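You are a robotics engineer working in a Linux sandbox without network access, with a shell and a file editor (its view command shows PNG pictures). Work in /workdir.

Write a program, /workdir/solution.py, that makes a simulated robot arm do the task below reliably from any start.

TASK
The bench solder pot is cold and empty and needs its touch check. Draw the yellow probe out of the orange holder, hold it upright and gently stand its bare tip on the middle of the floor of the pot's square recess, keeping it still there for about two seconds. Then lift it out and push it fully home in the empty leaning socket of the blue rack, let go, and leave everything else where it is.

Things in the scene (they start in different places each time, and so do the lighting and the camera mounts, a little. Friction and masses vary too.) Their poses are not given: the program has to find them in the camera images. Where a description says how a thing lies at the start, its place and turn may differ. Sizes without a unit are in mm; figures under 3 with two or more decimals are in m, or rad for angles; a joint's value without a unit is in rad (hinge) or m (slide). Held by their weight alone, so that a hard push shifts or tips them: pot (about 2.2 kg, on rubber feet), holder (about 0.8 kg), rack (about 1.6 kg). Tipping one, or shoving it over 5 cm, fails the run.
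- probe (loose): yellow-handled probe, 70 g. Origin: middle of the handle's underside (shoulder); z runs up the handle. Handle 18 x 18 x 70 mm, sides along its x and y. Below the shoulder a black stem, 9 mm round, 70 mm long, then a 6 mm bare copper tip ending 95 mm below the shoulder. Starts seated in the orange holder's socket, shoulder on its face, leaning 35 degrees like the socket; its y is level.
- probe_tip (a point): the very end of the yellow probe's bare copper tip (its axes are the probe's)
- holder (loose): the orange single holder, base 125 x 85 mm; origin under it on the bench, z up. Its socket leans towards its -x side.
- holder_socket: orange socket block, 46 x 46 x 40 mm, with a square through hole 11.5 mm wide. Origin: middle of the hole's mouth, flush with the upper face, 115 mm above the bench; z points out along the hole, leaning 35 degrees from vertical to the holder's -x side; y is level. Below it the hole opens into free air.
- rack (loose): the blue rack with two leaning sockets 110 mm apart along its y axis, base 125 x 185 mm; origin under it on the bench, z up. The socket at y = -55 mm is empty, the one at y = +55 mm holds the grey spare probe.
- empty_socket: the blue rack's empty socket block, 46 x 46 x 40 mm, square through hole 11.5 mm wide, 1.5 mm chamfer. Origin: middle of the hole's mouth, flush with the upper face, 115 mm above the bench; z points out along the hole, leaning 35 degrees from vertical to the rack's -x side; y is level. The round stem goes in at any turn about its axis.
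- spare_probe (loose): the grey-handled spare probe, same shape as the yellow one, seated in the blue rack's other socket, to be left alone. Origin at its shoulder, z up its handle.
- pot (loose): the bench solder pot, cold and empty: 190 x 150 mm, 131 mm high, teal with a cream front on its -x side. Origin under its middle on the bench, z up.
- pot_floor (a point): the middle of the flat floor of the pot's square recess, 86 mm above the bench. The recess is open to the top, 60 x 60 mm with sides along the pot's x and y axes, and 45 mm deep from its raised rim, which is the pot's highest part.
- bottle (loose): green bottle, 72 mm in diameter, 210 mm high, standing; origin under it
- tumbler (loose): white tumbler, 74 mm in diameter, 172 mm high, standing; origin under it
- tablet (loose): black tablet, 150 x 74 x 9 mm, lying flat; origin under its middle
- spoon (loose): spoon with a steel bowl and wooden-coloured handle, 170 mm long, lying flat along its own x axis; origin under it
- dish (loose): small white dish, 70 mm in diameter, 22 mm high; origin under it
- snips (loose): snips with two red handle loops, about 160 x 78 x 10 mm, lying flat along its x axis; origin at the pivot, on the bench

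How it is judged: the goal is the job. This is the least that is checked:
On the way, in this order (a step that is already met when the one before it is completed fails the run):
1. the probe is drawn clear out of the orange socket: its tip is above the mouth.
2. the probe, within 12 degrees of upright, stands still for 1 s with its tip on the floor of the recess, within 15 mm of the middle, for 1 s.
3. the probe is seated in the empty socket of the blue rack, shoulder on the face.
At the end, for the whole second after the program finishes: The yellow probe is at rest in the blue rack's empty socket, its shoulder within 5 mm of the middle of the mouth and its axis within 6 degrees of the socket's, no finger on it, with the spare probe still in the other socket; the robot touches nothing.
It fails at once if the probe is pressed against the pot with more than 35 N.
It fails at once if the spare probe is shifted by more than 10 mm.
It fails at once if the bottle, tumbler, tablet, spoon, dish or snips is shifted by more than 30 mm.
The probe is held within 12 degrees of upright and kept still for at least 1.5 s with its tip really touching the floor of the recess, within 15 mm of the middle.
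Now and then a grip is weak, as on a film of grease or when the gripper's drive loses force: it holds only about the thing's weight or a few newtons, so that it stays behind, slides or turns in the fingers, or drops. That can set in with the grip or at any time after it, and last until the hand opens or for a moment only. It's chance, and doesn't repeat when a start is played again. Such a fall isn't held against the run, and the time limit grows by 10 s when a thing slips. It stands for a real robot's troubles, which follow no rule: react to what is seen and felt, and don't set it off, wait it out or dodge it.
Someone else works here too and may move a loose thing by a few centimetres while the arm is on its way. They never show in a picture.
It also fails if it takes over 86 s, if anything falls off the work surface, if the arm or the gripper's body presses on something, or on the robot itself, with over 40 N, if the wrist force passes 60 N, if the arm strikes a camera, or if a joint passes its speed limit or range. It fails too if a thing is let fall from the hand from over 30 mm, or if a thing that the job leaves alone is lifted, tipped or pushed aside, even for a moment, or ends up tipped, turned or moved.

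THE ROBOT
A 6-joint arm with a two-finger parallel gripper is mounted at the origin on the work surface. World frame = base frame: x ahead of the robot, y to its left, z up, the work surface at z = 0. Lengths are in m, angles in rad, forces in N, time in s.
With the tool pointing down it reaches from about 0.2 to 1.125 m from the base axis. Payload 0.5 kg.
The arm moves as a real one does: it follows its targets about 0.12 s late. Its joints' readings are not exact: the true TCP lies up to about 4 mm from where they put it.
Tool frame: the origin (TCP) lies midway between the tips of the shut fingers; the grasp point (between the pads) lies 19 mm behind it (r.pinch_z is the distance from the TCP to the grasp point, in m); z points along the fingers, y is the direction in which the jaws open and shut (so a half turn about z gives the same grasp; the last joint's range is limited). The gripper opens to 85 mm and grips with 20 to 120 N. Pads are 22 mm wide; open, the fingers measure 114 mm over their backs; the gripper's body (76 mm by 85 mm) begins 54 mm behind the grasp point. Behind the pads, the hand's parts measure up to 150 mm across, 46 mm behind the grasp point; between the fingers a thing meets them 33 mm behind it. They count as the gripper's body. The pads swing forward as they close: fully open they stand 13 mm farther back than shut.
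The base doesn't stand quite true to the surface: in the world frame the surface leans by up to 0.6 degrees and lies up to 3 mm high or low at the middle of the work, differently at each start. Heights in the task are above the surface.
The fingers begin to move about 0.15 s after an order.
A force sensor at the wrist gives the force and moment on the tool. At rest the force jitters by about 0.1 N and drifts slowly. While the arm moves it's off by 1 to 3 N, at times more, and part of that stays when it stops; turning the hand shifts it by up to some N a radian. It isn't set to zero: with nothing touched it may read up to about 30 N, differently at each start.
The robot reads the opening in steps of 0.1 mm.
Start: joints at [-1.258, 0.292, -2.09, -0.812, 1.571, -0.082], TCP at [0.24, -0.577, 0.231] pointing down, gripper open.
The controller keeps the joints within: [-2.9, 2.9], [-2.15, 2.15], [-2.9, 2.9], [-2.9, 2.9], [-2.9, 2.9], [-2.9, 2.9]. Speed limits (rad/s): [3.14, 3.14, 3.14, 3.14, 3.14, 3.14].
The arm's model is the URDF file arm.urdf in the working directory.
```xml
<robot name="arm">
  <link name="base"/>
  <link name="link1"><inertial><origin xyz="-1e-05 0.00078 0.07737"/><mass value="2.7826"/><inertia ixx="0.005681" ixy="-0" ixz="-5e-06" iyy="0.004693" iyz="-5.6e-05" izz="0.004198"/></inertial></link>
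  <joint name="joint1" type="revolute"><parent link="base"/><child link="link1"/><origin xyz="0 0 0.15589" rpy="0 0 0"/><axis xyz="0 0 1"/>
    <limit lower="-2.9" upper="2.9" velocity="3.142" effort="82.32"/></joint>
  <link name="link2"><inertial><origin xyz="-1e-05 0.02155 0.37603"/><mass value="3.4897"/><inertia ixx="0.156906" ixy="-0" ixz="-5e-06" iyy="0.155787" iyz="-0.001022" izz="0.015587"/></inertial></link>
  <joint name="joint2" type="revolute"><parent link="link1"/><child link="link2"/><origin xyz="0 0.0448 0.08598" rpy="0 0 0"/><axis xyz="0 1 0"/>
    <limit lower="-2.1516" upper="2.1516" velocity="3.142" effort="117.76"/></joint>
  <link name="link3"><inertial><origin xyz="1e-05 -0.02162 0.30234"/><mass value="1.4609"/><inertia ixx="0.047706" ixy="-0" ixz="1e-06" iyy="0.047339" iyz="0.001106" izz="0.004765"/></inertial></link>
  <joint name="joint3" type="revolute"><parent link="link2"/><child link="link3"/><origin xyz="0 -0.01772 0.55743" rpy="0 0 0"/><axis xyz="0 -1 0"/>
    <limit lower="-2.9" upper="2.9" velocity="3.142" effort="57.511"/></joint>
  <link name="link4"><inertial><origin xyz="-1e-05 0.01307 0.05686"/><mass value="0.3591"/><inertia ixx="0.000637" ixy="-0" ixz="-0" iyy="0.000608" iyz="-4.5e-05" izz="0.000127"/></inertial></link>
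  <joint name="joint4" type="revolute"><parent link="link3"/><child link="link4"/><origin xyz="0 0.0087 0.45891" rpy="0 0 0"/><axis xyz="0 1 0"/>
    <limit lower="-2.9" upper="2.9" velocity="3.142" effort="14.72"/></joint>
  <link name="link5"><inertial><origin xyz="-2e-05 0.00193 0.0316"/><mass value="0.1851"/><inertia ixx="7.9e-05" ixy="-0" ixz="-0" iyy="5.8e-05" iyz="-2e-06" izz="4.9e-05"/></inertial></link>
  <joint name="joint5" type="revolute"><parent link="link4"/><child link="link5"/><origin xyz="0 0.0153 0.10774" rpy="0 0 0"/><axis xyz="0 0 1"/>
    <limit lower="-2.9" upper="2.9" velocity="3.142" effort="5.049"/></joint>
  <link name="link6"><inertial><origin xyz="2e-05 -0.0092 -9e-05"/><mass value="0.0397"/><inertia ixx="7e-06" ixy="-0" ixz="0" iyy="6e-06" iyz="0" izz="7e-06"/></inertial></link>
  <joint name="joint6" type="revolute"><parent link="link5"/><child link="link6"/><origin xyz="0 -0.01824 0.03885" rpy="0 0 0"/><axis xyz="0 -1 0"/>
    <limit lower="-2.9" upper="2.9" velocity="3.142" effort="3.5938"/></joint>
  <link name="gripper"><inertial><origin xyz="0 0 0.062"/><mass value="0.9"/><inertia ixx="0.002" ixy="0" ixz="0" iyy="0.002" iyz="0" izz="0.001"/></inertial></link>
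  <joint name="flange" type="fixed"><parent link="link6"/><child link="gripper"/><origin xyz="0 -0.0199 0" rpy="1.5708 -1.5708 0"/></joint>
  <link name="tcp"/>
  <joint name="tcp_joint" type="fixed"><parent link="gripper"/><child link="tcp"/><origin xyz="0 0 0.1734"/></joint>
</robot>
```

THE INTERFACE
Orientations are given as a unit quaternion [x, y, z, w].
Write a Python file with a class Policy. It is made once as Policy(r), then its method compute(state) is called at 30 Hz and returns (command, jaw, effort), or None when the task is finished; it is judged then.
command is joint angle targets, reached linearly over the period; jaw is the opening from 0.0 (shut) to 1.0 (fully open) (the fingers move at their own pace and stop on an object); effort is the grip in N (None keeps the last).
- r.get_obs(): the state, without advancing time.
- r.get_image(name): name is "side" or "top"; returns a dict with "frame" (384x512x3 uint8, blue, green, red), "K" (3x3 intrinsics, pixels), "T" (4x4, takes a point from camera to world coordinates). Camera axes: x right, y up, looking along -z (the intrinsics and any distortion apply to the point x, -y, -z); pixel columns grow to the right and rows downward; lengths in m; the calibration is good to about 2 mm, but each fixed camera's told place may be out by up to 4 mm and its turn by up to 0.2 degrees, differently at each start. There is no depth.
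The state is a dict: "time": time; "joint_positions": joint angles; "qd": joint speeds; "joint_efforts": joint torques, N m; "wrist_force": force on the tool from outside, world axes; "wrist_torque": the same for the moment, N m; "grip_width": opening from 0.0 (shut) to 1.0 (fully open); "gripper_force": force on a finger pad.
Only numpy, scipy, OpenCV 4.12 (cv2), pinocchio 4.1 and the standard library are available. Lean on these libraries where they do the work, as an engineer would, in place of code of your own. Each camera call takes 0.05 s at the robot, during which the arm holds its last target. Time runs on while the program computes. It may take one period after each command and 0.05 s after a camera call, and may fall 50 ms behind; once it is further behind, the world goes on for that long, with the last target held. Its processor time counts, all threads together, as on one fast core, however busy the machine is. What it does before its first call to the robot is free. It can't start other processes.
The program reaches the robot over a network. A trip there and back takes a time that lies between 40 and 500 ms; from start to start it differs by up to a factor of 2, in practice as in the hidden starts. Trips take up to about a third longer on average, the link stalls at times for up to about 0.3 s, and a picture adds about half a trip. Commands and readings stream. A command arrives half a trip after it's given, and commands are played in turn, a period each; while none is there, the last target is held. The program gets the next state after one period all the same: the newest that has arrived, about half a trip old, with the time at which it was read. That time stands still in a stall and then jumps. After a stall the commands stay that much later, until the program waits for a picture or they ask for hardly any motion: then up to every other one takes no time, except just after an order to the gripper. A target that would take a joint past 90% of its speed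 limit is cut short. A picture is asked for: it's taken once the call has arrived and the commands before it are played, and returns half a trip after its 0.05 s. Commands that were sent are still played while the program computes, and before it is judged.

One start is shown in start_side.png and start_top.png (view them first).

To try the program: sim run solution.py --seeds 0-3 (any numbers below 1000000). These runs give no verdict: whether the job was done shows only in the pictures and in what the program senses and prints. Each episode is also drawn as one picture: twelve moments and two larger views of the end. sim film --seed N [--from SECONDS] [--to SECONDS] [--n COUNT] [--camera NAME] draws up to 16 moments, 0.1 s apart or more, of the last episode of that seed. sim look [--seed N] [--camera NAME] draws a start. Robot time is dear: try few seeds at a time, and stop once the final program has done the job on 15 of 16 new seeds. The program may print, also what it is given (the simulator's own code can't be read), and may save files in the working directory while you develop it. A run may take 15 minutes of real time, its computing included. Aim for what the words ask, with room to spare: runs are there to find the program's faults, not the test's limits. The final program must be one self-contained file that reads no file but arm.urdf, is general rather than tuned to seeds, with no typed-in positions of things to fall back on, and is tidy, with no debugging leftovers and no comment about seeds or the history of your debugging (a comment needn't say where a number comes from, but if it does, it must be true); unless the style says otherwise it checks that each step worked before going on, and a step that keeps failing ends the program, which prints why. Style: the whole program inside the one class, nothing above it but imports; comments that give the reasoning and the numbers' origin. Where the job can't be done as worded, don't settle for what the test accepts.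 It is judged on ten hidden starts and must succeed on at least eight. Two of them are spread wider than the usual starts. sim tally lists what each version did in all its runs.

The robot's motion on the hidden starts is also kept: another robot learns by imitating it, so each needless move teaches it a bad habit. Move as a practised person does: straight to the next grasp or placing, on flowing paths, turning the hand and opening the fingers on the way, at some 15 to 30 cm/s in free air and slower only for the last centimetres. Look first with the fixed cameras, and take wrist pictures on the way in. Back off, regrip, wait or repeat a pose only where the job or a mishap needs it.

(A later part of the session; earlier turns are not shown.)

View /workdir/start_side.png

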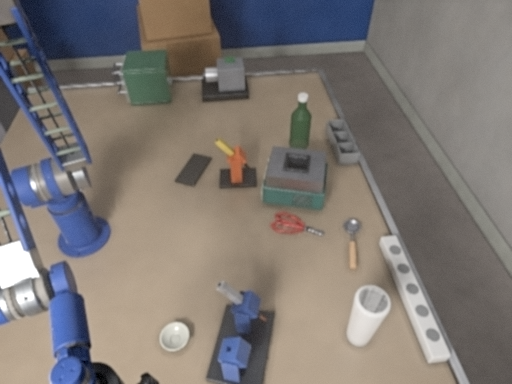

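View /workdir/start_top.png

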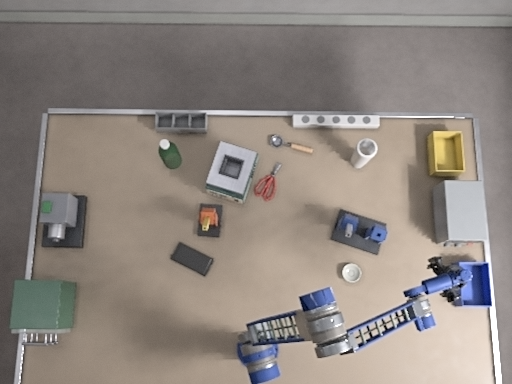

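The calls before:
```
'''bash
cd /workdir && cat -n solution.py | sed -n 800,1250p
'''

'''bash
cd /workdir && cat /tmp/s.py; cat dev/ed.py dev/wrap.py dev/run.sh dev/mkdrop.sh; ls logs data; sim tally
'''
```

```text
   800	        hand = self.fk(q)
   801	        chain = np.vstack([self.joints(q), self.apply(hand, -0.073 * self.UP)]) * 1000
   802	        shape = []
   803	        for a, b, diameter in zip(chain, chain[1:], (150, 120, 80, 80, 84)):
   804	            beyond = (b - a) / np.linalg.norm(b - a) * diameter / 2
   805	            shape += self.rod("", a - beyond, b + beyond * (diameter != 84), diameter)
   806	        for centre, length, diameter in ((chain[1], 130, 170), (chain[2], 90, 110)):
   807	            sideways = np.array([-np.sin(q[0]), np.cos(q[0]), 0]) * length
   808	            shape += self.rod("", centre - sideways, centre + sideways, diameter)
   809	        return shape
   810	
   811	    def finger_shape(self, opening, spare, anchor=(0, 0, -26)):
   812	        """The two fingers and their links, made `spare` mm larger all round."""
   813	        y = opening * 500
   814	        parts = [((0, y + 6, -22), (22, 12, 44)), ((0, y + 12, -48), (30, 20, 20)), ((0, 44, -76), (36, 50, 44))]
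   815	        return [facet for s in (1, -1) for i, (centre, size) in enumerate(parts)
   816	                for facet in self.box(f"finger{s}{i}", np.multiply(centre, (1, s, 1)), np.add(size, 2 * spare),
   817	                                      np.add(anchor, (0, s * (y + 6), 0)))]
   818	
   819	    # ------------------------------------------------------------------ seeing: finding by colour
   820	
   821	    def pause_and_look(self):
   822	        yield from self.wait(0.1)    # the arm is 0.12 s behind its targets
   823	        return self.look()
   824	
   825	    def look(self):
   826	        views = []
   827	        for name, blur in self.BLUR.items():
   828	            view = dict(self.r.get_image(name), name=name, blur=blur)
   829	            state = self.r.get_obs()
   830	            view["hand"] = self.fk(state["joint_positions"])
   831	            view["opening"] = state["grip_width"] * self.STROKE
   832	            view["q"] = np.array(state["joint_positions"])
   833	            view["arm"] = self.arm_shape(view["q"])
   834	            views.append(view)
   835	        self.eyes = [view["T"][:3, 3] for view in views]
   836	        for view in views:
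   837	            view["colours"] = self.colour_maps(view)
   838	            view["spots"] = self.yellow_spots(view)
   839	        return views
   840	
   841	    @staticmethod
   842	    def project(view, points):
   843	        c = (points - view["T"][:3, 3]) @ view["T"][:3, :3]
   844	        K, depth = view["K"], np.maximum(-c[..., 2], 0.05)
   845	        return np.stack([K[0, 2] + K[0, 0] * c[..., 0] / depth, K[1, 2] - K[1, 1] * c[..., 1] / depth], -1)
   846	
   847	    def colour_maps(self, view):
   848	        """How well each pixel suits each colour, 0 to 1.
   849	
   850	        Colours are log ratios to the bench's own, which cancels the lighting. The ramps lie between
   851	        the values seen on the things and on their surroundings. Behind the arm, all is undecided.
   852	        """
   853	        def ramp(a, low, high):
   854	            return np.clip((a - low) / (high - low), 0, 1)
   855	
   856	        frame = view["frame"]
   857	        bench = self.grid(np.arange(0.3, 0.8, 0.02), np.arange(-0.5, 0.5, 0.02), [0])
   858	        u, v = np.clip(self.project(view, bench), 0, (frame.shape[1] - 1, frame.shape[0] - 1)).astype(int).T
   859	        level = view["bench"] = np.median(frame[v, u], axis=0).astype(np.float32)
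   860	        b, g, r = (cv2.log((plane + np.float32(4)) / (mid + 4)) for plane, mid in zip(cv2.split(frame), level))
   861	        warm, green, light = r - b, g - (r + b) / 2, (r + g + b) / 3
   862	        maps = {
   863	            "orange": ramp(warm, 0.2, 0.45) * ramp(green, 0.12, 0.04),
   864	            "blue": ramp(warm, -0.45, -0.7) * ramp(green, 0.2, 0.1),
   865	            "teal": ramp(green, 0.04, 0.12) * ramp(warm, -0.15, -0.35),
   866	            "green": ramp(green, 0.12, 0.25) * ramp(light, -0.2, -0.4),
   867	            "bench": ramp(abs(warm), 0.18, 0.08) * ramp(light, -0.9, -0.6),
   868	            "grey": ramp(abs(warm + 0.28), 0.24, 0.14) * ramp(light, -0.65, -0.35),
   869	            "white": ramp(warm, -0.04, -0.12) * ramp(light, 0.0, 0.2),
   870	            "dark": ramp(light, -0.25, -0.55) * ramp(abs(warm + 0.2), 0.5, 0.3),
   871	        }
   872	        hidden = self.outline(view, view["arm"])
   873	        for plane in maps.values():
   874	            plane[hidden > 0] = 0.35
   875	        maps["yellow"] = ramp(green, 0.03, 0.09) * ramp(warm, 0.04, 0.16)
   876	        maps["not yellow"] = 1 - maps["yellow"]
   877	        hidden |= self.outline(view, self.put(view["hand"], self.finger_shape(view["opening"], 3)))
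   878	        # Stem and tip are a dark and a reddish line, 2 to 4 pixels wide, that the first picture lacks.
   879	        for part, plane, kind, full in (("stem", light, cv2.MORPH_BLACKHAT, 0.5), ("tip", warm, cv2.MORPH_TOPHAT, 0.35)):
   880	            lines = cv2.morphologyEx(plane, kind, np.ones((7, 7)))
   881	            new = cv2.GaussianBlur(lines - self.old_lines.setdefault((view["name"], part), lines), (0, 0), 0.7)
   882	            maps[part] = np.tanh(np.maximum(new, 0) / full) * (1 - hidden) * maps["not yellow"]
   883	        return maps
   884	
   885	    def outline(self, view, shape):
   886	        mask = np.zeros(view["frame"].shape[:2], np.uint8)
   887	        for quad in self.project(view, np.array([points[:4] for _, points in shape])):
   888	            cv2.fillConvexPoly(mask, np.round(quad).astype(np.int32), 1)
   889	        return mask
   890	
   891	    @staticmethod
   892	    def grid(*axes):
   893	        return np.array(np.meshgrid(*axes)).reshape(len(axes), -1).T
   894	
   895	    def make_marks(self):
   896	        """For each thing, groups (colour, points in its frame, weight) that say how it looks."""
   897	        def spots(*axes):
   898	            return self.grid(*axes) / 1000
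   899	
   900	        def ring(x, y, z):
   901	            points = spots(np.linspace(-x, x, 4), np.linspace(-y, y, 4), [z])
   902	            return points[(abs(points[:, 0]) > x / 1200) | (abs(points[:, 1]) > y / 1200)]
   903	
   904	        def block(y):
   905	            return self.apply(self.mouth(y), spots([-15, 0, 15], [-17, 17], [-5, -20]))
   906	
   907	        def handle(y):
   908	            return self.apply(self.mouth(y) @ self.droop(), spots([0], [-4, 4], [20, 40, 60]))
   909	
   910	        self.marks = {
   911	            "holder": [("orange", block(0), 3), ("dark", ring(55, 35, 8), 1.5), ("bench", ring(72, 52, 0), 1.5)],
   912	            "rack": [("blue", np.vstack([block(-0.055), block(0.055)]), 3), ("grey", handle(0.055), 0.5),
   913	                     ("dark", ring(55, 85, 8), 1), ("bench", ring(72, 102, 0), 1)],
   914	            "pot": [("dark", ring(33, 33, 131), 2), ("grey", ring(48, 48, 125), 2),
   915	                    ("grey", ring(76, 62, 125), 1), ("teal", spots([-70, -30, 10, 80], [-73], [25, 55]), 1),
   916	                    ("bench", ring(112, 90, 60), 1)],
   917	            "bottle": [("green", spots([-18, 18], [-18, 18], [30, 110]), 3), ("white", spots([0], [0], [205]), 1)],
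   918	            "tumbler": [("white", ring(26, 26, 168), 1), ("white", spots([-18, 18], [-18, 18], [40, 100]), 1)],
   919	        }
   920	        self.handle_marks = [("yellow", spots([-4, 4], [-4, 4], [5, 15, 32, 50, 65]), 1)]
   921	        self.stem_marks = [("stem", spots([0], [0], np.arange(-68, -8, 6)), 3),
   922	                           ("tip", spots([0], [0], np.arange(-90, -72, 5)), 1.5)]
   923	        # In the hand, the handle's upper part is mostly behind the fingers.
   924	        self.held_marks = [("yellow", spots([-5, 5], [-5, 5], [3, 12]), 2), ("yellow", self.handle_marks[0][1], 1),
   925	                           ("not yellow", spots([-5, 5], [-5, 5], [-14]), 1), *self.stem_marks]
   926	
   927	    def score(self, views, marks, poses):
   928	        """How well the marks suit each view (rows) at each pose (columns), 0 to 1."""
   929	        total = np.zeros((len(views), len(poses)))
   930	        for k, view in enumerate(views):
   931	            lens = (view["K"] * [1, -1, -1]) @ np.linalg.inv(view["T"])[:3]
   932	            rows = (lens @ poses).astype(np.float32).transpose(1, 0, 2)
   933	            for colour, points, weight in marks:
   934	                u, v, depth = rows @ np.c_[points, np.ones(len(points))].T.astype(np.float32)
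   935	                total[k] += weight * cv2.remap(view["colours"][colour], u / depth, v / depth, cv2.INTER_LINEAR,
   936	                                               borderValue=0.2).mean(1)
   937	        return total / sum(weight for _, _, weight in marks)
   938	
   939	    def climb(self, rate, guesses, steps, keeps):
   940	        """Narrow down on the best parameters: try the neighbours of the best few, at halving steps."""
   941	        around = self.grid(*[np.unique((-step, 0, step)) for step in steps])
   942	        for i, keep in enumerate(keeps):
   943	            best = guesses[np.argsort(-rate(guesses))[:keep]]
   944	            guesses = (best[:, None] + around * 0.6 ** i).reshape(-1, len(steps))
   945	        rates = rate(guesses)
   946	        return guesses[rates.argmax()], rates.max()
   947	
   948	    @staticmethod
   949	    def poses(places, yaw=0.0, pitch=0.0):
   950	        """Many poses at once, turned about y by `pitch` and then about z by `yaw`."""
   951	        T = np.zeros((len(places), 4, 4))
   952	        c, s, cp, sp = np.cos(yaw), np.sin(yaw), np.cos(pitch), np.sin(pitch)
   953	        for (i, j), value in {(0, 0): c * cp, (0, 1): -s, (0, 2): c * sp, (1, 0): s * cp, (1, 1): c,
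   954	                              (1, 2): s * sp, (2, 0): -sp, (2, 2): cp, (3, 3): 1}.items():
   955	            T[:, i, j] = value
   956	        T[:, :places.shape[1], 3] = places
   957	        return T
   958	
   959	    def search(self, views, name, near=None):
   960	        """The best pose on the bench for a thing, anywhere in reach or `near` a pose, and its score."""
   961	        if near is None:
   962	            turns = [0] if name in ("bottle", "tumbler") else [-0.6, 0, 0.6]
   963	            guesses = self.grid(np.arange(0.2, 0.95, 0.016), np.arange(-0.65, 0.65, 0.016), turns)
   964	        else:
   965	            offsets = np.arange(-0.07, 0.071, 0.01)
   966	            guesses = self.grid(offsets, offsets, [-0.3, 0, 0.3]) + (*near[:2, 3], self.yaw(near))
   967	
   968	        def rate(p):
   969	            return self.score(views, self.marks[name], self.poses(p[:, :2], p[:, 2])).mean(0)
   970	
   971	        p, score = self.climb(rate, guesses, (0.01, 0.01, 0.2), (16, 8, 4, 3, 2))
   972	        return self.pose((p[0], p[1], 0), p[2] * self.UP), score
   973	
   974	    def relocate(self, views, name, views_are_poor=False):
   975	        """Measure a thing again, as someone may have moved it. False if it isn't there."""
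   976	        old, trued = self.at[name], self.trued(views, name)
   977	        guess, score = self.search(trued, name, old)
   978	        as_before = self.score(trued, self.marks[name], old[None]).mean()
   979	        if score < 0.4:
   980	            return False
   981	        moved = score > as_before + 0.08
   982	        if moved or not views_are_poor:
   983	            self.measure(views, name, guess if moved else old)
   984	        if np.linalg.norm(self.at[name][:3, 3] - old[:3, 3]) > 0.004:
   985	            self.say(f"the {name} is now at {self.describe(self.at[name])}")
   986	        return True
   987	
   988	    def trued(self, views, name):
   989	        """The views, each camera shifted so that both see the thing at its estimated pose."""
   990	        shares = (self.TOP_BLAME - 1, self.TOP_BLAME)
   991	        return [dict(view, T=self.shifted(view["T"], np.r_[share * self.split[name], 0]))
   992	                for view, share in zip(views, shares)]
   993	
   994	    # ------------------------------------------------------------------ seeing: measuring
   995	
   996	    def surroundings(self, view, name=None, show=(), behind=False):
   997	        """What else is in a view: the things in `show` as they look, the rest as hiding shapes."""
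   998	        shape = []
   999	        for other, T in self.at.items():
  1000	            if other != name:
  1001	                shape += self.put(T, self.shapes["empty holder" if other == "holder" else other], other not in show)
  1002	        if behind:    # sorted as if twice as far off, so that they are painted first
  1003	            eye = view["T"][:3, 3]
  1004	            shape = [(label, np.vstack([points[:4], 2 * points[4] - eye])) for label, points in shape]
  1005	        return view["arm"] + shape
  1006	
  1007	    def measure(self, views, name, guess):
  1008	        """Fit a thing's place and turn, and how far the two cameras disagree about it."""
  1009	        def place(p, k):
  1010	            share = (1 - self.TOP_BLAME, -self.TOP_BLAME)[k]
  1011	            return self.pose((*(p[:2] + share * p[3:]), 0), p[2] * self.UP)
  1012	
  1013	        others = []
  1014	        for view in views:
  1015	            carried = self.finger_shape(view["opening"], 4)
  1016	            if self.held is not None:
  1017	                carried += self.put(self.held, self.rod("", (0, 0, -98), (0, 0, 0), 18)
  1018	                                    + self.rod("", (0, 0, -4), (0, 0, 70), 32))
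  1019	            others.append(self.surroundings(view, name) + self.put(view["hand"], carried, hide=True))
  1020	        # The disagreement is the cameras' own, so once known it hardly changes.
  1021	        doubt = 0.0007 if name in self.split else 0.02
  1022	        start = np.r_[guess[:2, 3], self.yaw(guess), self.split.get(name, (0, 0))]
  1023	        p = self.fit(views, self.shapes[name], others, place, start,
  1024	                     (0.0015, 0.0015, 0.02, 0.003, 0.003), (0.02, 0.02, 0.3, doubt, doubt))
  1025	        self.at[name], self.split[name] = self.pose((p[0], p[1], 0), p[2] * self.UP), p[3:]
  1026	
  1027	    def measure_held(self, views, name):
  1028	        """Measure the probe in the hand with the cameras trued to a thing; returns its pose.
  1029	
  1030	        The parameters are a shift (x, y, z) and turns (about y, x) of the probe as it was grasped,
  1031	        at the grasp point. They take up the cameras' and the arm's errors, and any slip.
  1032	        """
  1033	        hand = views[-1]["hand"]
  1034	        pivot = self.along(-self.r.pinch_z)
  1035	        lever = np.linalg.inv(pivot) @ self.grasped
  1036	        clear = self.in_sight(views[-1]["q"], hand @ self.grasped, (-0.075, -0.03))
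  1037	        views = [view for view, in_sight in zip(self.trued(views, name), clear) if in_sight]
  1038	        errors = np.array([0.004, 0.004, 0.0035, 0.02])
  1039	
  1040	        def likeness(p):
  1041	            in_hand = pivot @ self.poses(p[:, :3], pitch=p[:, 3]) @ lever
  1042	            return np.mean([self.score([view], self.held_marks, view["hand"] @ in_hand)[0] for view in views], axis=0)
  1043	
  1044	        def best(doubts, *axes):
  1045	            return self.climb(lambda p: likeness(p) - 0.012 * ((p / doubts) ** 2).sum(1),
  1046	                              self.grid(*axes), (0.002, 0.002, 0.002, 0.03), (24, 8, 4, 2))
  1047	
  1048	        if views:
  1049	            near = np.arange(-3, 4) * 0.003
  1050	            p, score = best(errors, near, near, near, [-0.04, 0, 0.04])
  1051	            # A weak grip lets it slide and turn in the pads' plane, but never across it.
  1052	            slips = np.array([0.008, errors[1], 0.025, 0.8])
  1053	            slip, slip_score = best(slips, np.arange(-3, 4) * 0.004, [-0.005, 0, 0.005],
  1054	                                    np.arange(-4, 11) * 0.004, np.arange(-18, 19) * 0.07)
  1055	            self.dbg = (len(views), round(score, 2), round(slip_score, 2), slip * 1000)
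  1056	        if not views or max(score, slip_score) < 0.25:
  1057	            self.say("the held probe is hidden; going by where it was")
  1058	            return hand @ self.held
  1059	        slipped = slip_score > max(score + 0.1, 0.35)
  1060	        expected = np.zeros(5)
  1061	        if slipped:
  1062	            p, errors, expected = slip, errors * (1.5, 1, 2, 3), np.r_[slip * (1, 0, 1, 1), 0]
  1063	
  1064	        def in_hand(p):
  1065	            return pivot @ self.pose(p[:3], (p[4], p[3], 0)) @ lever
  1066	
  1067	        middle = self.apply(in_hand(np.r_[p, 0]), self.HANDLE / 2 * self.UP)
  1068	        fingers = self.put(self.pose((0, middle[1], 0)), self.finger_shape(0.018, 0, middle * (1000, 0, 1000)))
  1069	        others = [self.surroundings(view, show=self.split, behind=True) + self.put(view["hand"], fingers) for view in views]
  1070	        p = self.fit(views, self.shapes["probe"], others, lambda p, k: views[k]["hand"] @ in_hand(p), np.r_[p, 0],
  1071	                     (0.0015, 0.0015, 0.0015, 0.015, 0.015), np.r_[errors, 0.007], expected)
  1072	        self.held = in_hand(p)
  1073	        if slipped:
  1074	            self.grasped = in_hand(p * (1, 0, 1, 1, 0))
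  1075	            self.say(f"the probe has slid {p[2] * 1000:.0f} mm and turned {np.degrees(p[3]):.0f} deg in the fingers")
  1076	        return hand @ self.held
  1077	
  1078	    def find_probe(self, views):
  1079	        """The loose probe's pose, with x as nearly up as can be, or None.
  1080	
  1081	        It is looked for in the sockets and along the sight line of each yellow spot.
  1082	        """
  1083	        def poses(p):
  1084	            return self.poses(p[:, :3], p[:, 3], p[:, 4]) @ self.along(-0.035)
  1085	
  1086	        def handle_rate(views, T):
  1087	            return (self.score(views, self.handle_marks, T) + self.explained(views, T)).mean(0) / 2
  1088	
  1089	        def rate(p, views=views):
  1090	            T = poses(p)
  1091	            sunk = np.maximum(np.maximum(self.TIP * T[:, 2, 2] - T[:, 2, 3], 0.009 - p[:, 2]) - 0.004, 0)
  1092	            # Seen by one camera only, its height is open; the lowest is the likeliest.
  1093	            return (handle_rate(views, T) + 0.25 * self.score(views, self.stem_marks, T).mean(0)
  1094	                    - 10 * sunk - 0.1 * p[:, 2])
  1095	
  1096	        places = self.yellow_places(views)
  1097	        if not places:
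  1098	            return None
  1099	        turns = self.grid(np.arange(24) * np.pi / 12, np.radians([-100, -85, -70, -50, -30]))
  1100	        guesses = np.hstack([np.repeat(places, len(turns), axis=0), np.tile(turns, (len(places), 1))])
  1101	        p, _ = self.climb(rate, guesses, (0.005, 0.005, 0.005, 0.13, 0.13), (12, 6, 3, 2))
  1102	        free = handle_rate(views, poses(p[None]))[0]
  1103	
  1104	        # In a socket the stem is hidden, and all that is left to find is how far it is in.
  1105	        for name in ("holder", "rack"):
  1106	            trued, home = self.trued(views, name), self.seated(name)
  1107	            outs = np.arange(0, 0.08, 0.003)
  1108	            rates = handle_rate(trued, np.array([home @ self.along(out) for out in outs]))
  1109	            if rates.max() > max(0.4, free - 0.12):
  1110	                p = self.fit(trued, self.shapes["handle"], self.beside_loose_probe(trued),
  1111	                             lambda p, k: home @ self.pose(p), (0, 0, outs[rates.argmax()]),
  1112	                             (0.0015, 0.0015, 0.0015), (0.003, 0.003, 0.01))
  1113	                return home @ self.along(max(p[2], 0.0))
  1114	
  1115	        if self.score(views, self.handle_marks, poses(p[None])).max() < 0.55:
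  1116	            return None
  1117	        doubts = (0.01, 0.01, 0.006, 0.2, 0.15)
  1118	        if p[2] < 0.045 and p[4] < -1.2:
  1119	            # That low it lies on the bench or on something flat, whatever a half-hidden view suggests.
  1120	            p[:3], p[4] = self.on_sight_line(views[1], self.project(views[1], p[:3]), 0.009), -np.pi / 2
  1121	            p, _ = self.climb(lambda p: rate(p, views[1:]), np.array([p, p + (0, 0, 0, np.pi, 0)]),
  1122	                              (0.008, 0.008, 0, 0.15, 0), (2, 6, 3, 2))
  1123	            doubts = (0.01, 0.01, 0.001, 0.2, 0.01)
  1124	        trued = self.trued(views, min(self.split, key=lambda name: np.linalg.norm(self.at[name][:2, 3] - p[:2])))
  1125	        p = self.fit(trued, self.shapes["probe"], self.beside_loose_probe(trued), lambda p, k: poses(p[None])[0], p,
  1126	                     (0.0015, 0.0015, 0.0015, 0.03, 0.03), doubts)
  1127	        return poses(p[None])[0]
  1128	
  1129	    def beside_loose_probe(self, views):
  1130	        return [self.surroundings(view, show=self.split)
  1131	                + self.put(view["hand"], self.finger_shape(view["opening"], 2), hide=True) for view in views]
  1132	
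  1133	    def explained(self, views, poses):
  1134	        """For each view and pose of the probe, the share of the yellow pixels that its handle covers."""
  1135	        shares = np.zeros((len(views), len(poses)))
  1136	        for k, view in enumerate(views):
  1137	            if view["spots"]:
  1138	                middle = np.median(self.project(view, poses[:, :3, 3]), axis=0)
  1139	                pixels = min(view["spots"], key=lambda spot: np.linalg.norm(spot.mean(0) - middle))
  1140	                pixels = (pixels[::len(pixels) // 24 + 1] @ (1, 1j)).astype(np.complex64)
  1141	                a, b = (self.project(view, poses[:, :3, 3] + z * poses[:, :3, 2]) @ (1, 1j) for z in (0.006, 0.064))
  1142	                a, axis = a[:, None].astype(np.complex64), (b - a + 1e-3)[:, None].astype(np.complex64)
  1143	                foot = a + axis * np.clip(((pixels - a) / axis).real, 0, 1)
  1144	                metres = np.linalg.norm(poses[:, :3, 3] - view["T"][:3, 3], axis=1)[:, None] / view["K"][0, 0]
  1145	                shares[k] = np.clip((0.018 - abs(pixels - foot) * metres) / 0.008, 0, 1).mean(1)
  1146	        return shares
  1147	
  1148	    def yellow_spots(self, view):
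  1149	        """The pixels of each yellow patch that is about as large as the handle and over the bench."""
  1150	        _, labels, stats, centres = cv2.connectedComponentsWithStats((view["colours"]["yellow"] > 0.5).astype(np.uint8))
  1151	        spots = [np.argwhere(labels == i)[:, ::-1] for i, area in enumerate(stats[:, cv2.CC_STAT_AREA])
  1152	                 if 12 < area < 450 and np.linalg.norm(self.on_sight_line(view, centres[i], 0.1)[:2]) < 1.0]
  1153	        return sorted(spots, key=len)[-3:]
  1154	
  1155	    @staticmethod
  1156	    def on_sight_line(view, pixel, z):
  1157	        sight = view["T"][:3, :3] @ (np.linalg.solve(view["K"], np.r_[pixel, 1]) * (1, -1, -1))
  1158	        return view["T"][:3, 3] + sight * (z - view["T"][2, 3]) / sight[2]
  1159	
  1160	    def yellow_places(self, views):
  1161	        return [self.on_sight_line(view, spot.mean(0), z)
  1162	                for view in views for spot in view["spots"] for z in np.arange(0.009, 0.24, 0.012)]
  1163	
  1164	    def fit(self, views, shape, others, place, start, steps, doubts, expected=None):
  1165	        """Gauss-Newton fit of the parameters of `place(p, view index)`, a shape's pose, to the views.
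  1166	
  1167	        `steps` move the outline by about half a pixel; `doubts` are the parameters' standard
  1168	        deviations about `expected`. The first rounds are blurred to pull in from farther off.
  1169	        """
  1170	        p, steps = np.array(start, float), np.array(steps)
  1171	        expected = p.copy() if expected is None else expected
  1172	        points = np.array([facet for _, facet in shape])
  1173	        scenes = [self.stage(view, self.put(place(p, k), shape), others[k]) for k, view in enumerate(views)]
  1174	        for extra in (1.5, 1.5, 1.0, 0.6, 0, 0, 0, 0, 0, 0):
  1175	            H = np.diag((steps / doubts) ** 2)
  1176	            g = H @ ((expected - p) / steps)
  1177	            for k, (view, scene) in enumerate(zip(views, scenes)):
  1178	                if scene is not None:
  1179	                    corners = [self.project(view, self.apply(place(p + d, k), points[:, :4]))
  1180	                               for d in [0, *np.diag(steps)]]
  1181	                    dH, dg = self.compare(view, scene, corners, extra)
  1182	                    H, g = H + dH, g + dg
  1183	            step = np.clip(np.linalg.solve(H, g), -3, 3)
  1184	            p += step * steps
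  1185	            if not extra and abs(step).max() < 0.08:
  1186	                break
  1187	        return p
  1188	
  1189	    def stage(self, view, shape, others):
  1190	        """The window around a shape, and the facets that show in it, from far to near."""
  1191	        names, points = zip(*(shape + others))
  1192	        points = np.array(points)
  1193	        uv = self.project(view, points[:, :4])
  1194	        own = np.arange(len(points)) < len(shape)
  1195	        low = np.maximum(uv[own].min((0, 1)) - 8, 0).astype(int)
  1196	        high = np.minimum(uv[own].max((0, 1)) + 9, view["frame"].shape[1::-1]).astype(int)
  1197	        if np.any(high - low < 12):
  1198	            return None
  1199	        a, b = uv[:, 2] - uv[:, 0], uv[:, 3] - uv[:, 1]
  1200	        shows = (a[:, 0] * b[:, 1] < a[:, 1] * b[:, 0]) & np.all(uv.max(1) > low, 1) & np.all(uv.min(1) < high, 1)
  1201	        far = np.linalg.norm(points[:, 4] - view["T"][:3, 3], axis=1)
  1202	        # A hiding shape counts only if it is in front, and then it covers everything.
  1203	        hides = np.array([not name for name in names])
  1204	        middle = np.linalg.norm(points[:, :4].mean(1) - view["T"][:3, 3], axis=1)
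  1205	        shows &= ~hides | (middle < np.median(middle[own]))
  1206	        order = [i for i in np.argsort(-np.where(hides, 0, far), kind="stable") if shows[i]]
  1207	        names, labels = np.unique([""] + [names[i] for i in order], return_inverse=True)
  1208	        return {"low": low, "high": high, "uv": uv, "order": np.array(order, int),
  1209	                "labels": labels[1:] + 1, "names": names[1:]}
  1210	
  1211	    def compare(self, view, scene, corners, extra):
  1212	        """Normal equations from one view; `corners` is the outline as is and after each step.
  1213	
  1214	        Each facet gets the colour that suits the picture best, and the background is filled in from
  1215	        just outside the outline, so lighting and shadows need no model.
  1216	        """
  1217	        low, order, labels, S = scene["low"], scene["order"], scene["labels"], self.OVERSAMPLE
  1218	        w, h = scene["high"] - low
  1219	        blur = np.hypot(view["blur"], extra)
  1220	
  1221	        def smooth(image, sigma):
  1222	            return cv2.GaussianBlur(image, (0, 0), sigma) if sigma else image
  1223	
  1224	        def paint(canvas, outline, colours):
  1225	            uv = np.concatenate([outline, scene["uv"][len(outline):]])[order]
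  1226	            for quad, colour in zip(np.round(((uv - low + 0.5) * S - 0.5) * 16).astype(np.int32), colours):
  1227	                if colour is not None:
  1228	                    cv2.fillConvexPoly(canvas, quad, colour, cv2.LINE_8, 4)
  1229	            return canvas
  1230	
  1231	        # The share of each pixel that is background (0), hidden (1) or on each facet (2...).
  1232	        n = labels.max(initial=1) + 1
  1233	        cell = (np.arange(h * S) // S * w * n)[:, None] + np.arange(w * S) // S * n
  1234	        cell = cell + paint(np.zeros((h * S, w * S), np.uint8), corners[0], labels.tolist())
  1235	        cover = np.bincount(cell.ravel(), minlength=h * w * n).astype(np.float32).reshape(h, w, n)
  1236	        cover = smooth(cover / S ** 2, blur)
  1237	        use = (cover[..., 0] < 0.99) & (cover[..., 1] < 0.05)
  1238	        if use.sum() < 20:
  1239	            return 0.0, 0.0
  1240	
  1241	        picture = smooth(view["frame"][low[1]:low[1] + h, low[0]:low[0] + w].astype(np.float32), extra)
  1242	        outside = np.repeat(cover[..., :1] > 0.98, 3, axis=2).astype(np.float32)
  1243	        sums = [smooth(a, 1.5) + 1e-3 * cv2.blur(a, (21, 21)) for a in (picture * outside, outside)]
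  1244	        background = np.clip(sums[0] / (sums[1] + 1e-9), 0, 255)
  1245	
  1246	        # Colours are free, except that a thin part's is held near its known one, or it would fade
  1247	        # into the background instead of pulling the outline to where it really is.
  1248	        usual, firmness = np.full((n - 2, 3), 100, np.float32), np.full(n - 2, 0.01)
  1249	        for label, name in enumerate(scene["names"]):
  1250	            if name in self.KNOWN_COLOURS:
```

```text
import sys; sys.path.insert(0,'dev')
from off import *
for d in load():
    P=mk([d['side0'],d['top0']],d['st'][0]); P.say=lambda t:0; P.survey(); V=P.trued(P.look(),'holder'); home=P.seated('holder'); o=[]
    for z0 in (0,.003,.006):
        o.append(P.fit(V,P.shapes['handle'],P.beside_loose_probe(V),lambda p,k:home@P.pose(p),(0,0,z0),(.0015,)*3,(.003,.003,.01))*1000)
    print(*o,P.socket_around(P.find_probe(P.look()))[1]*1000)
s=open('/workdir/solution.py').read()
def rep(a,b,n=1):
    global s
    assert s.count(a)==n,(s.count(a),a); s=s.replace(a,b)
def between(a,b,new):
    global s
    i=s.index(a); j=s.index(b,i); s=s[:i]+new+s[j:]
def save(): open('/workdir/solution.py','w').write(s)
import sys,time,pickle; sys.path.insert(0,'/workdir')
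import numpy as np, solution
class Policy(solution.Policy):
    def __init__(s,r):
        super().__init__(r); s.log=[]; s.pics=[]; s.said=[]
    def tag(s):
        g=s.steps; n=[]
        while g is not None and hasattr(g,'gi_code'): n.append(g.gi_code.co_name); g=g.gi_yieldfrom
        return n[-1]
    def say(s,t): super().say(t); s.said.append((s.state['time'],t))
    def hook(s,out): return out
    def compute(s,st):
        try: out=super().compute(st)
        except Exception:
            import traceback; print(traceback.format_exc()); out=None
        if out is None or st['time']>84:
            fn='/workdir/logs/r%d.pkl'%(time.time_ns()//1000); print(fn)
            pickle.dump((s.log,s.pics,s.said),open(fn,'wb')); return None
        out=s.hook(out)
        s.log.append(dict(st,tag=s.tag(),T=s.fk(s.q),Tm=s.fk(st['joint_positions']),q=s.q,jaw=out[1]))
        return out
    def look(s):
        v=super().look()
        s.pics.append(('%.1f'%s.state['time'],[{k:i[k] for k in('frame','K','T','hand')} for i in v],s.fk(s.q),dict(s.r.get_obs(),at=dict(s.at),split=dict(s.split),held=s.held,grasped=s.grasped)))
        return v
sim run ${2:-dev/wrap.py} --seeds $1 | grep -v -e '  0.0 s ' -e 'printed:' -e 'drawn, pic' | sed 's/(forces smoothed.*limit)//'
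# $1 = which follow() after the grip, $2 = seconds into it, $3 = start delay
cat dev/wrap.py > dev/drop.py
cat >> dev/drop.py <<EOF
    legs=0; ticks=0; dropped=False
    def job(s):
        yield from s.wait(${3:-0})
        yield from super().job()
    def follow(s,*a):
        if s.held is not None: s.legs+=1; s.ticks=0
        yield from super().follow(*a)
    def hook(s,out):
        s.ticks+=1
        if s.legs==$1 and not s.dropped and s.ticks>=$2*30:
            if s.ticks>$2*30+${4:-8}: s.dropped=True
            return out[0],0.0195/0.085,out[2]
        return out
EOF
data:
s0.pkl
s1.pkl
s10.pkl
s11.pkl
s12.pkl
s13.pkl
s2.pkl
s3.pkl
s4.pkl
s5.pkl
s6.pkl
s7.pkl
s8.pkl
s9.pkl

logs:
e1799214476881396821.pkl
r1799215190933203.pkl
r1799215382018368.pkl
r1799215385387704.pkl
r1799215413787596.pkl
r1799215435285713.pkl
r1799215794423446.pkl
r1799215795473745.pkl
r1799215825500259.pkl
r1799215828176184.pkl
r1799215882180658.pkl
r1799216225454044.pkl
r1799216257059158.pkl
r1799216449869403.pkl
r1799216492138179.pkl
version 1, dev/cap.py: 2 runs, on seeds 0-1; peak wrist force 0 N, highest fall 0 mm, largest shift of a thing to be left alone 0 mm
version 2, dev/cap.py: 12 runs, on seeds 2-13; peak wrist force 0 N, highest fall 0 mm, largest shift of a thing to be left alone 0 mm
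version 3, dev/exp1.py: 1 runs, on seeds 4; peak wrist force 10 N, highest fall 0 mm, largest shift of a thing to be left alone 2 mm
version 4, dev/wrap.py: 5 runs, on seeds 1-5; peak wrist force 15 N, highest fall 0 mm, largest shift of a thing to be left alone 2 mm
version 5, dev/wrap.py: 5 runs, on seeds 0,2-3,6-7; peak wrist force 9 N, highest fall 0 mm, largest shift of a thing to be left alone 2 mm
version 6, dev/drop.py: 1 runs, on seeds 3; peak wrist force 3 N, highest fall 114 mm, largest shift of a thing to be left alone 0 mm
version 7, dev/drop.py: 2 runs, on seeds 3,8; peak wrist force 16 N, highest fall 114 mm, largest shift of a thing to be left alone 1 mm
version 8, dev/drop.py: 1 runs, on seeds 9; peak wrist force 20 N, highest fall 106 mm, largest shift of a thing to be left alone 4 mm
The program as it stands hasn't run.
```

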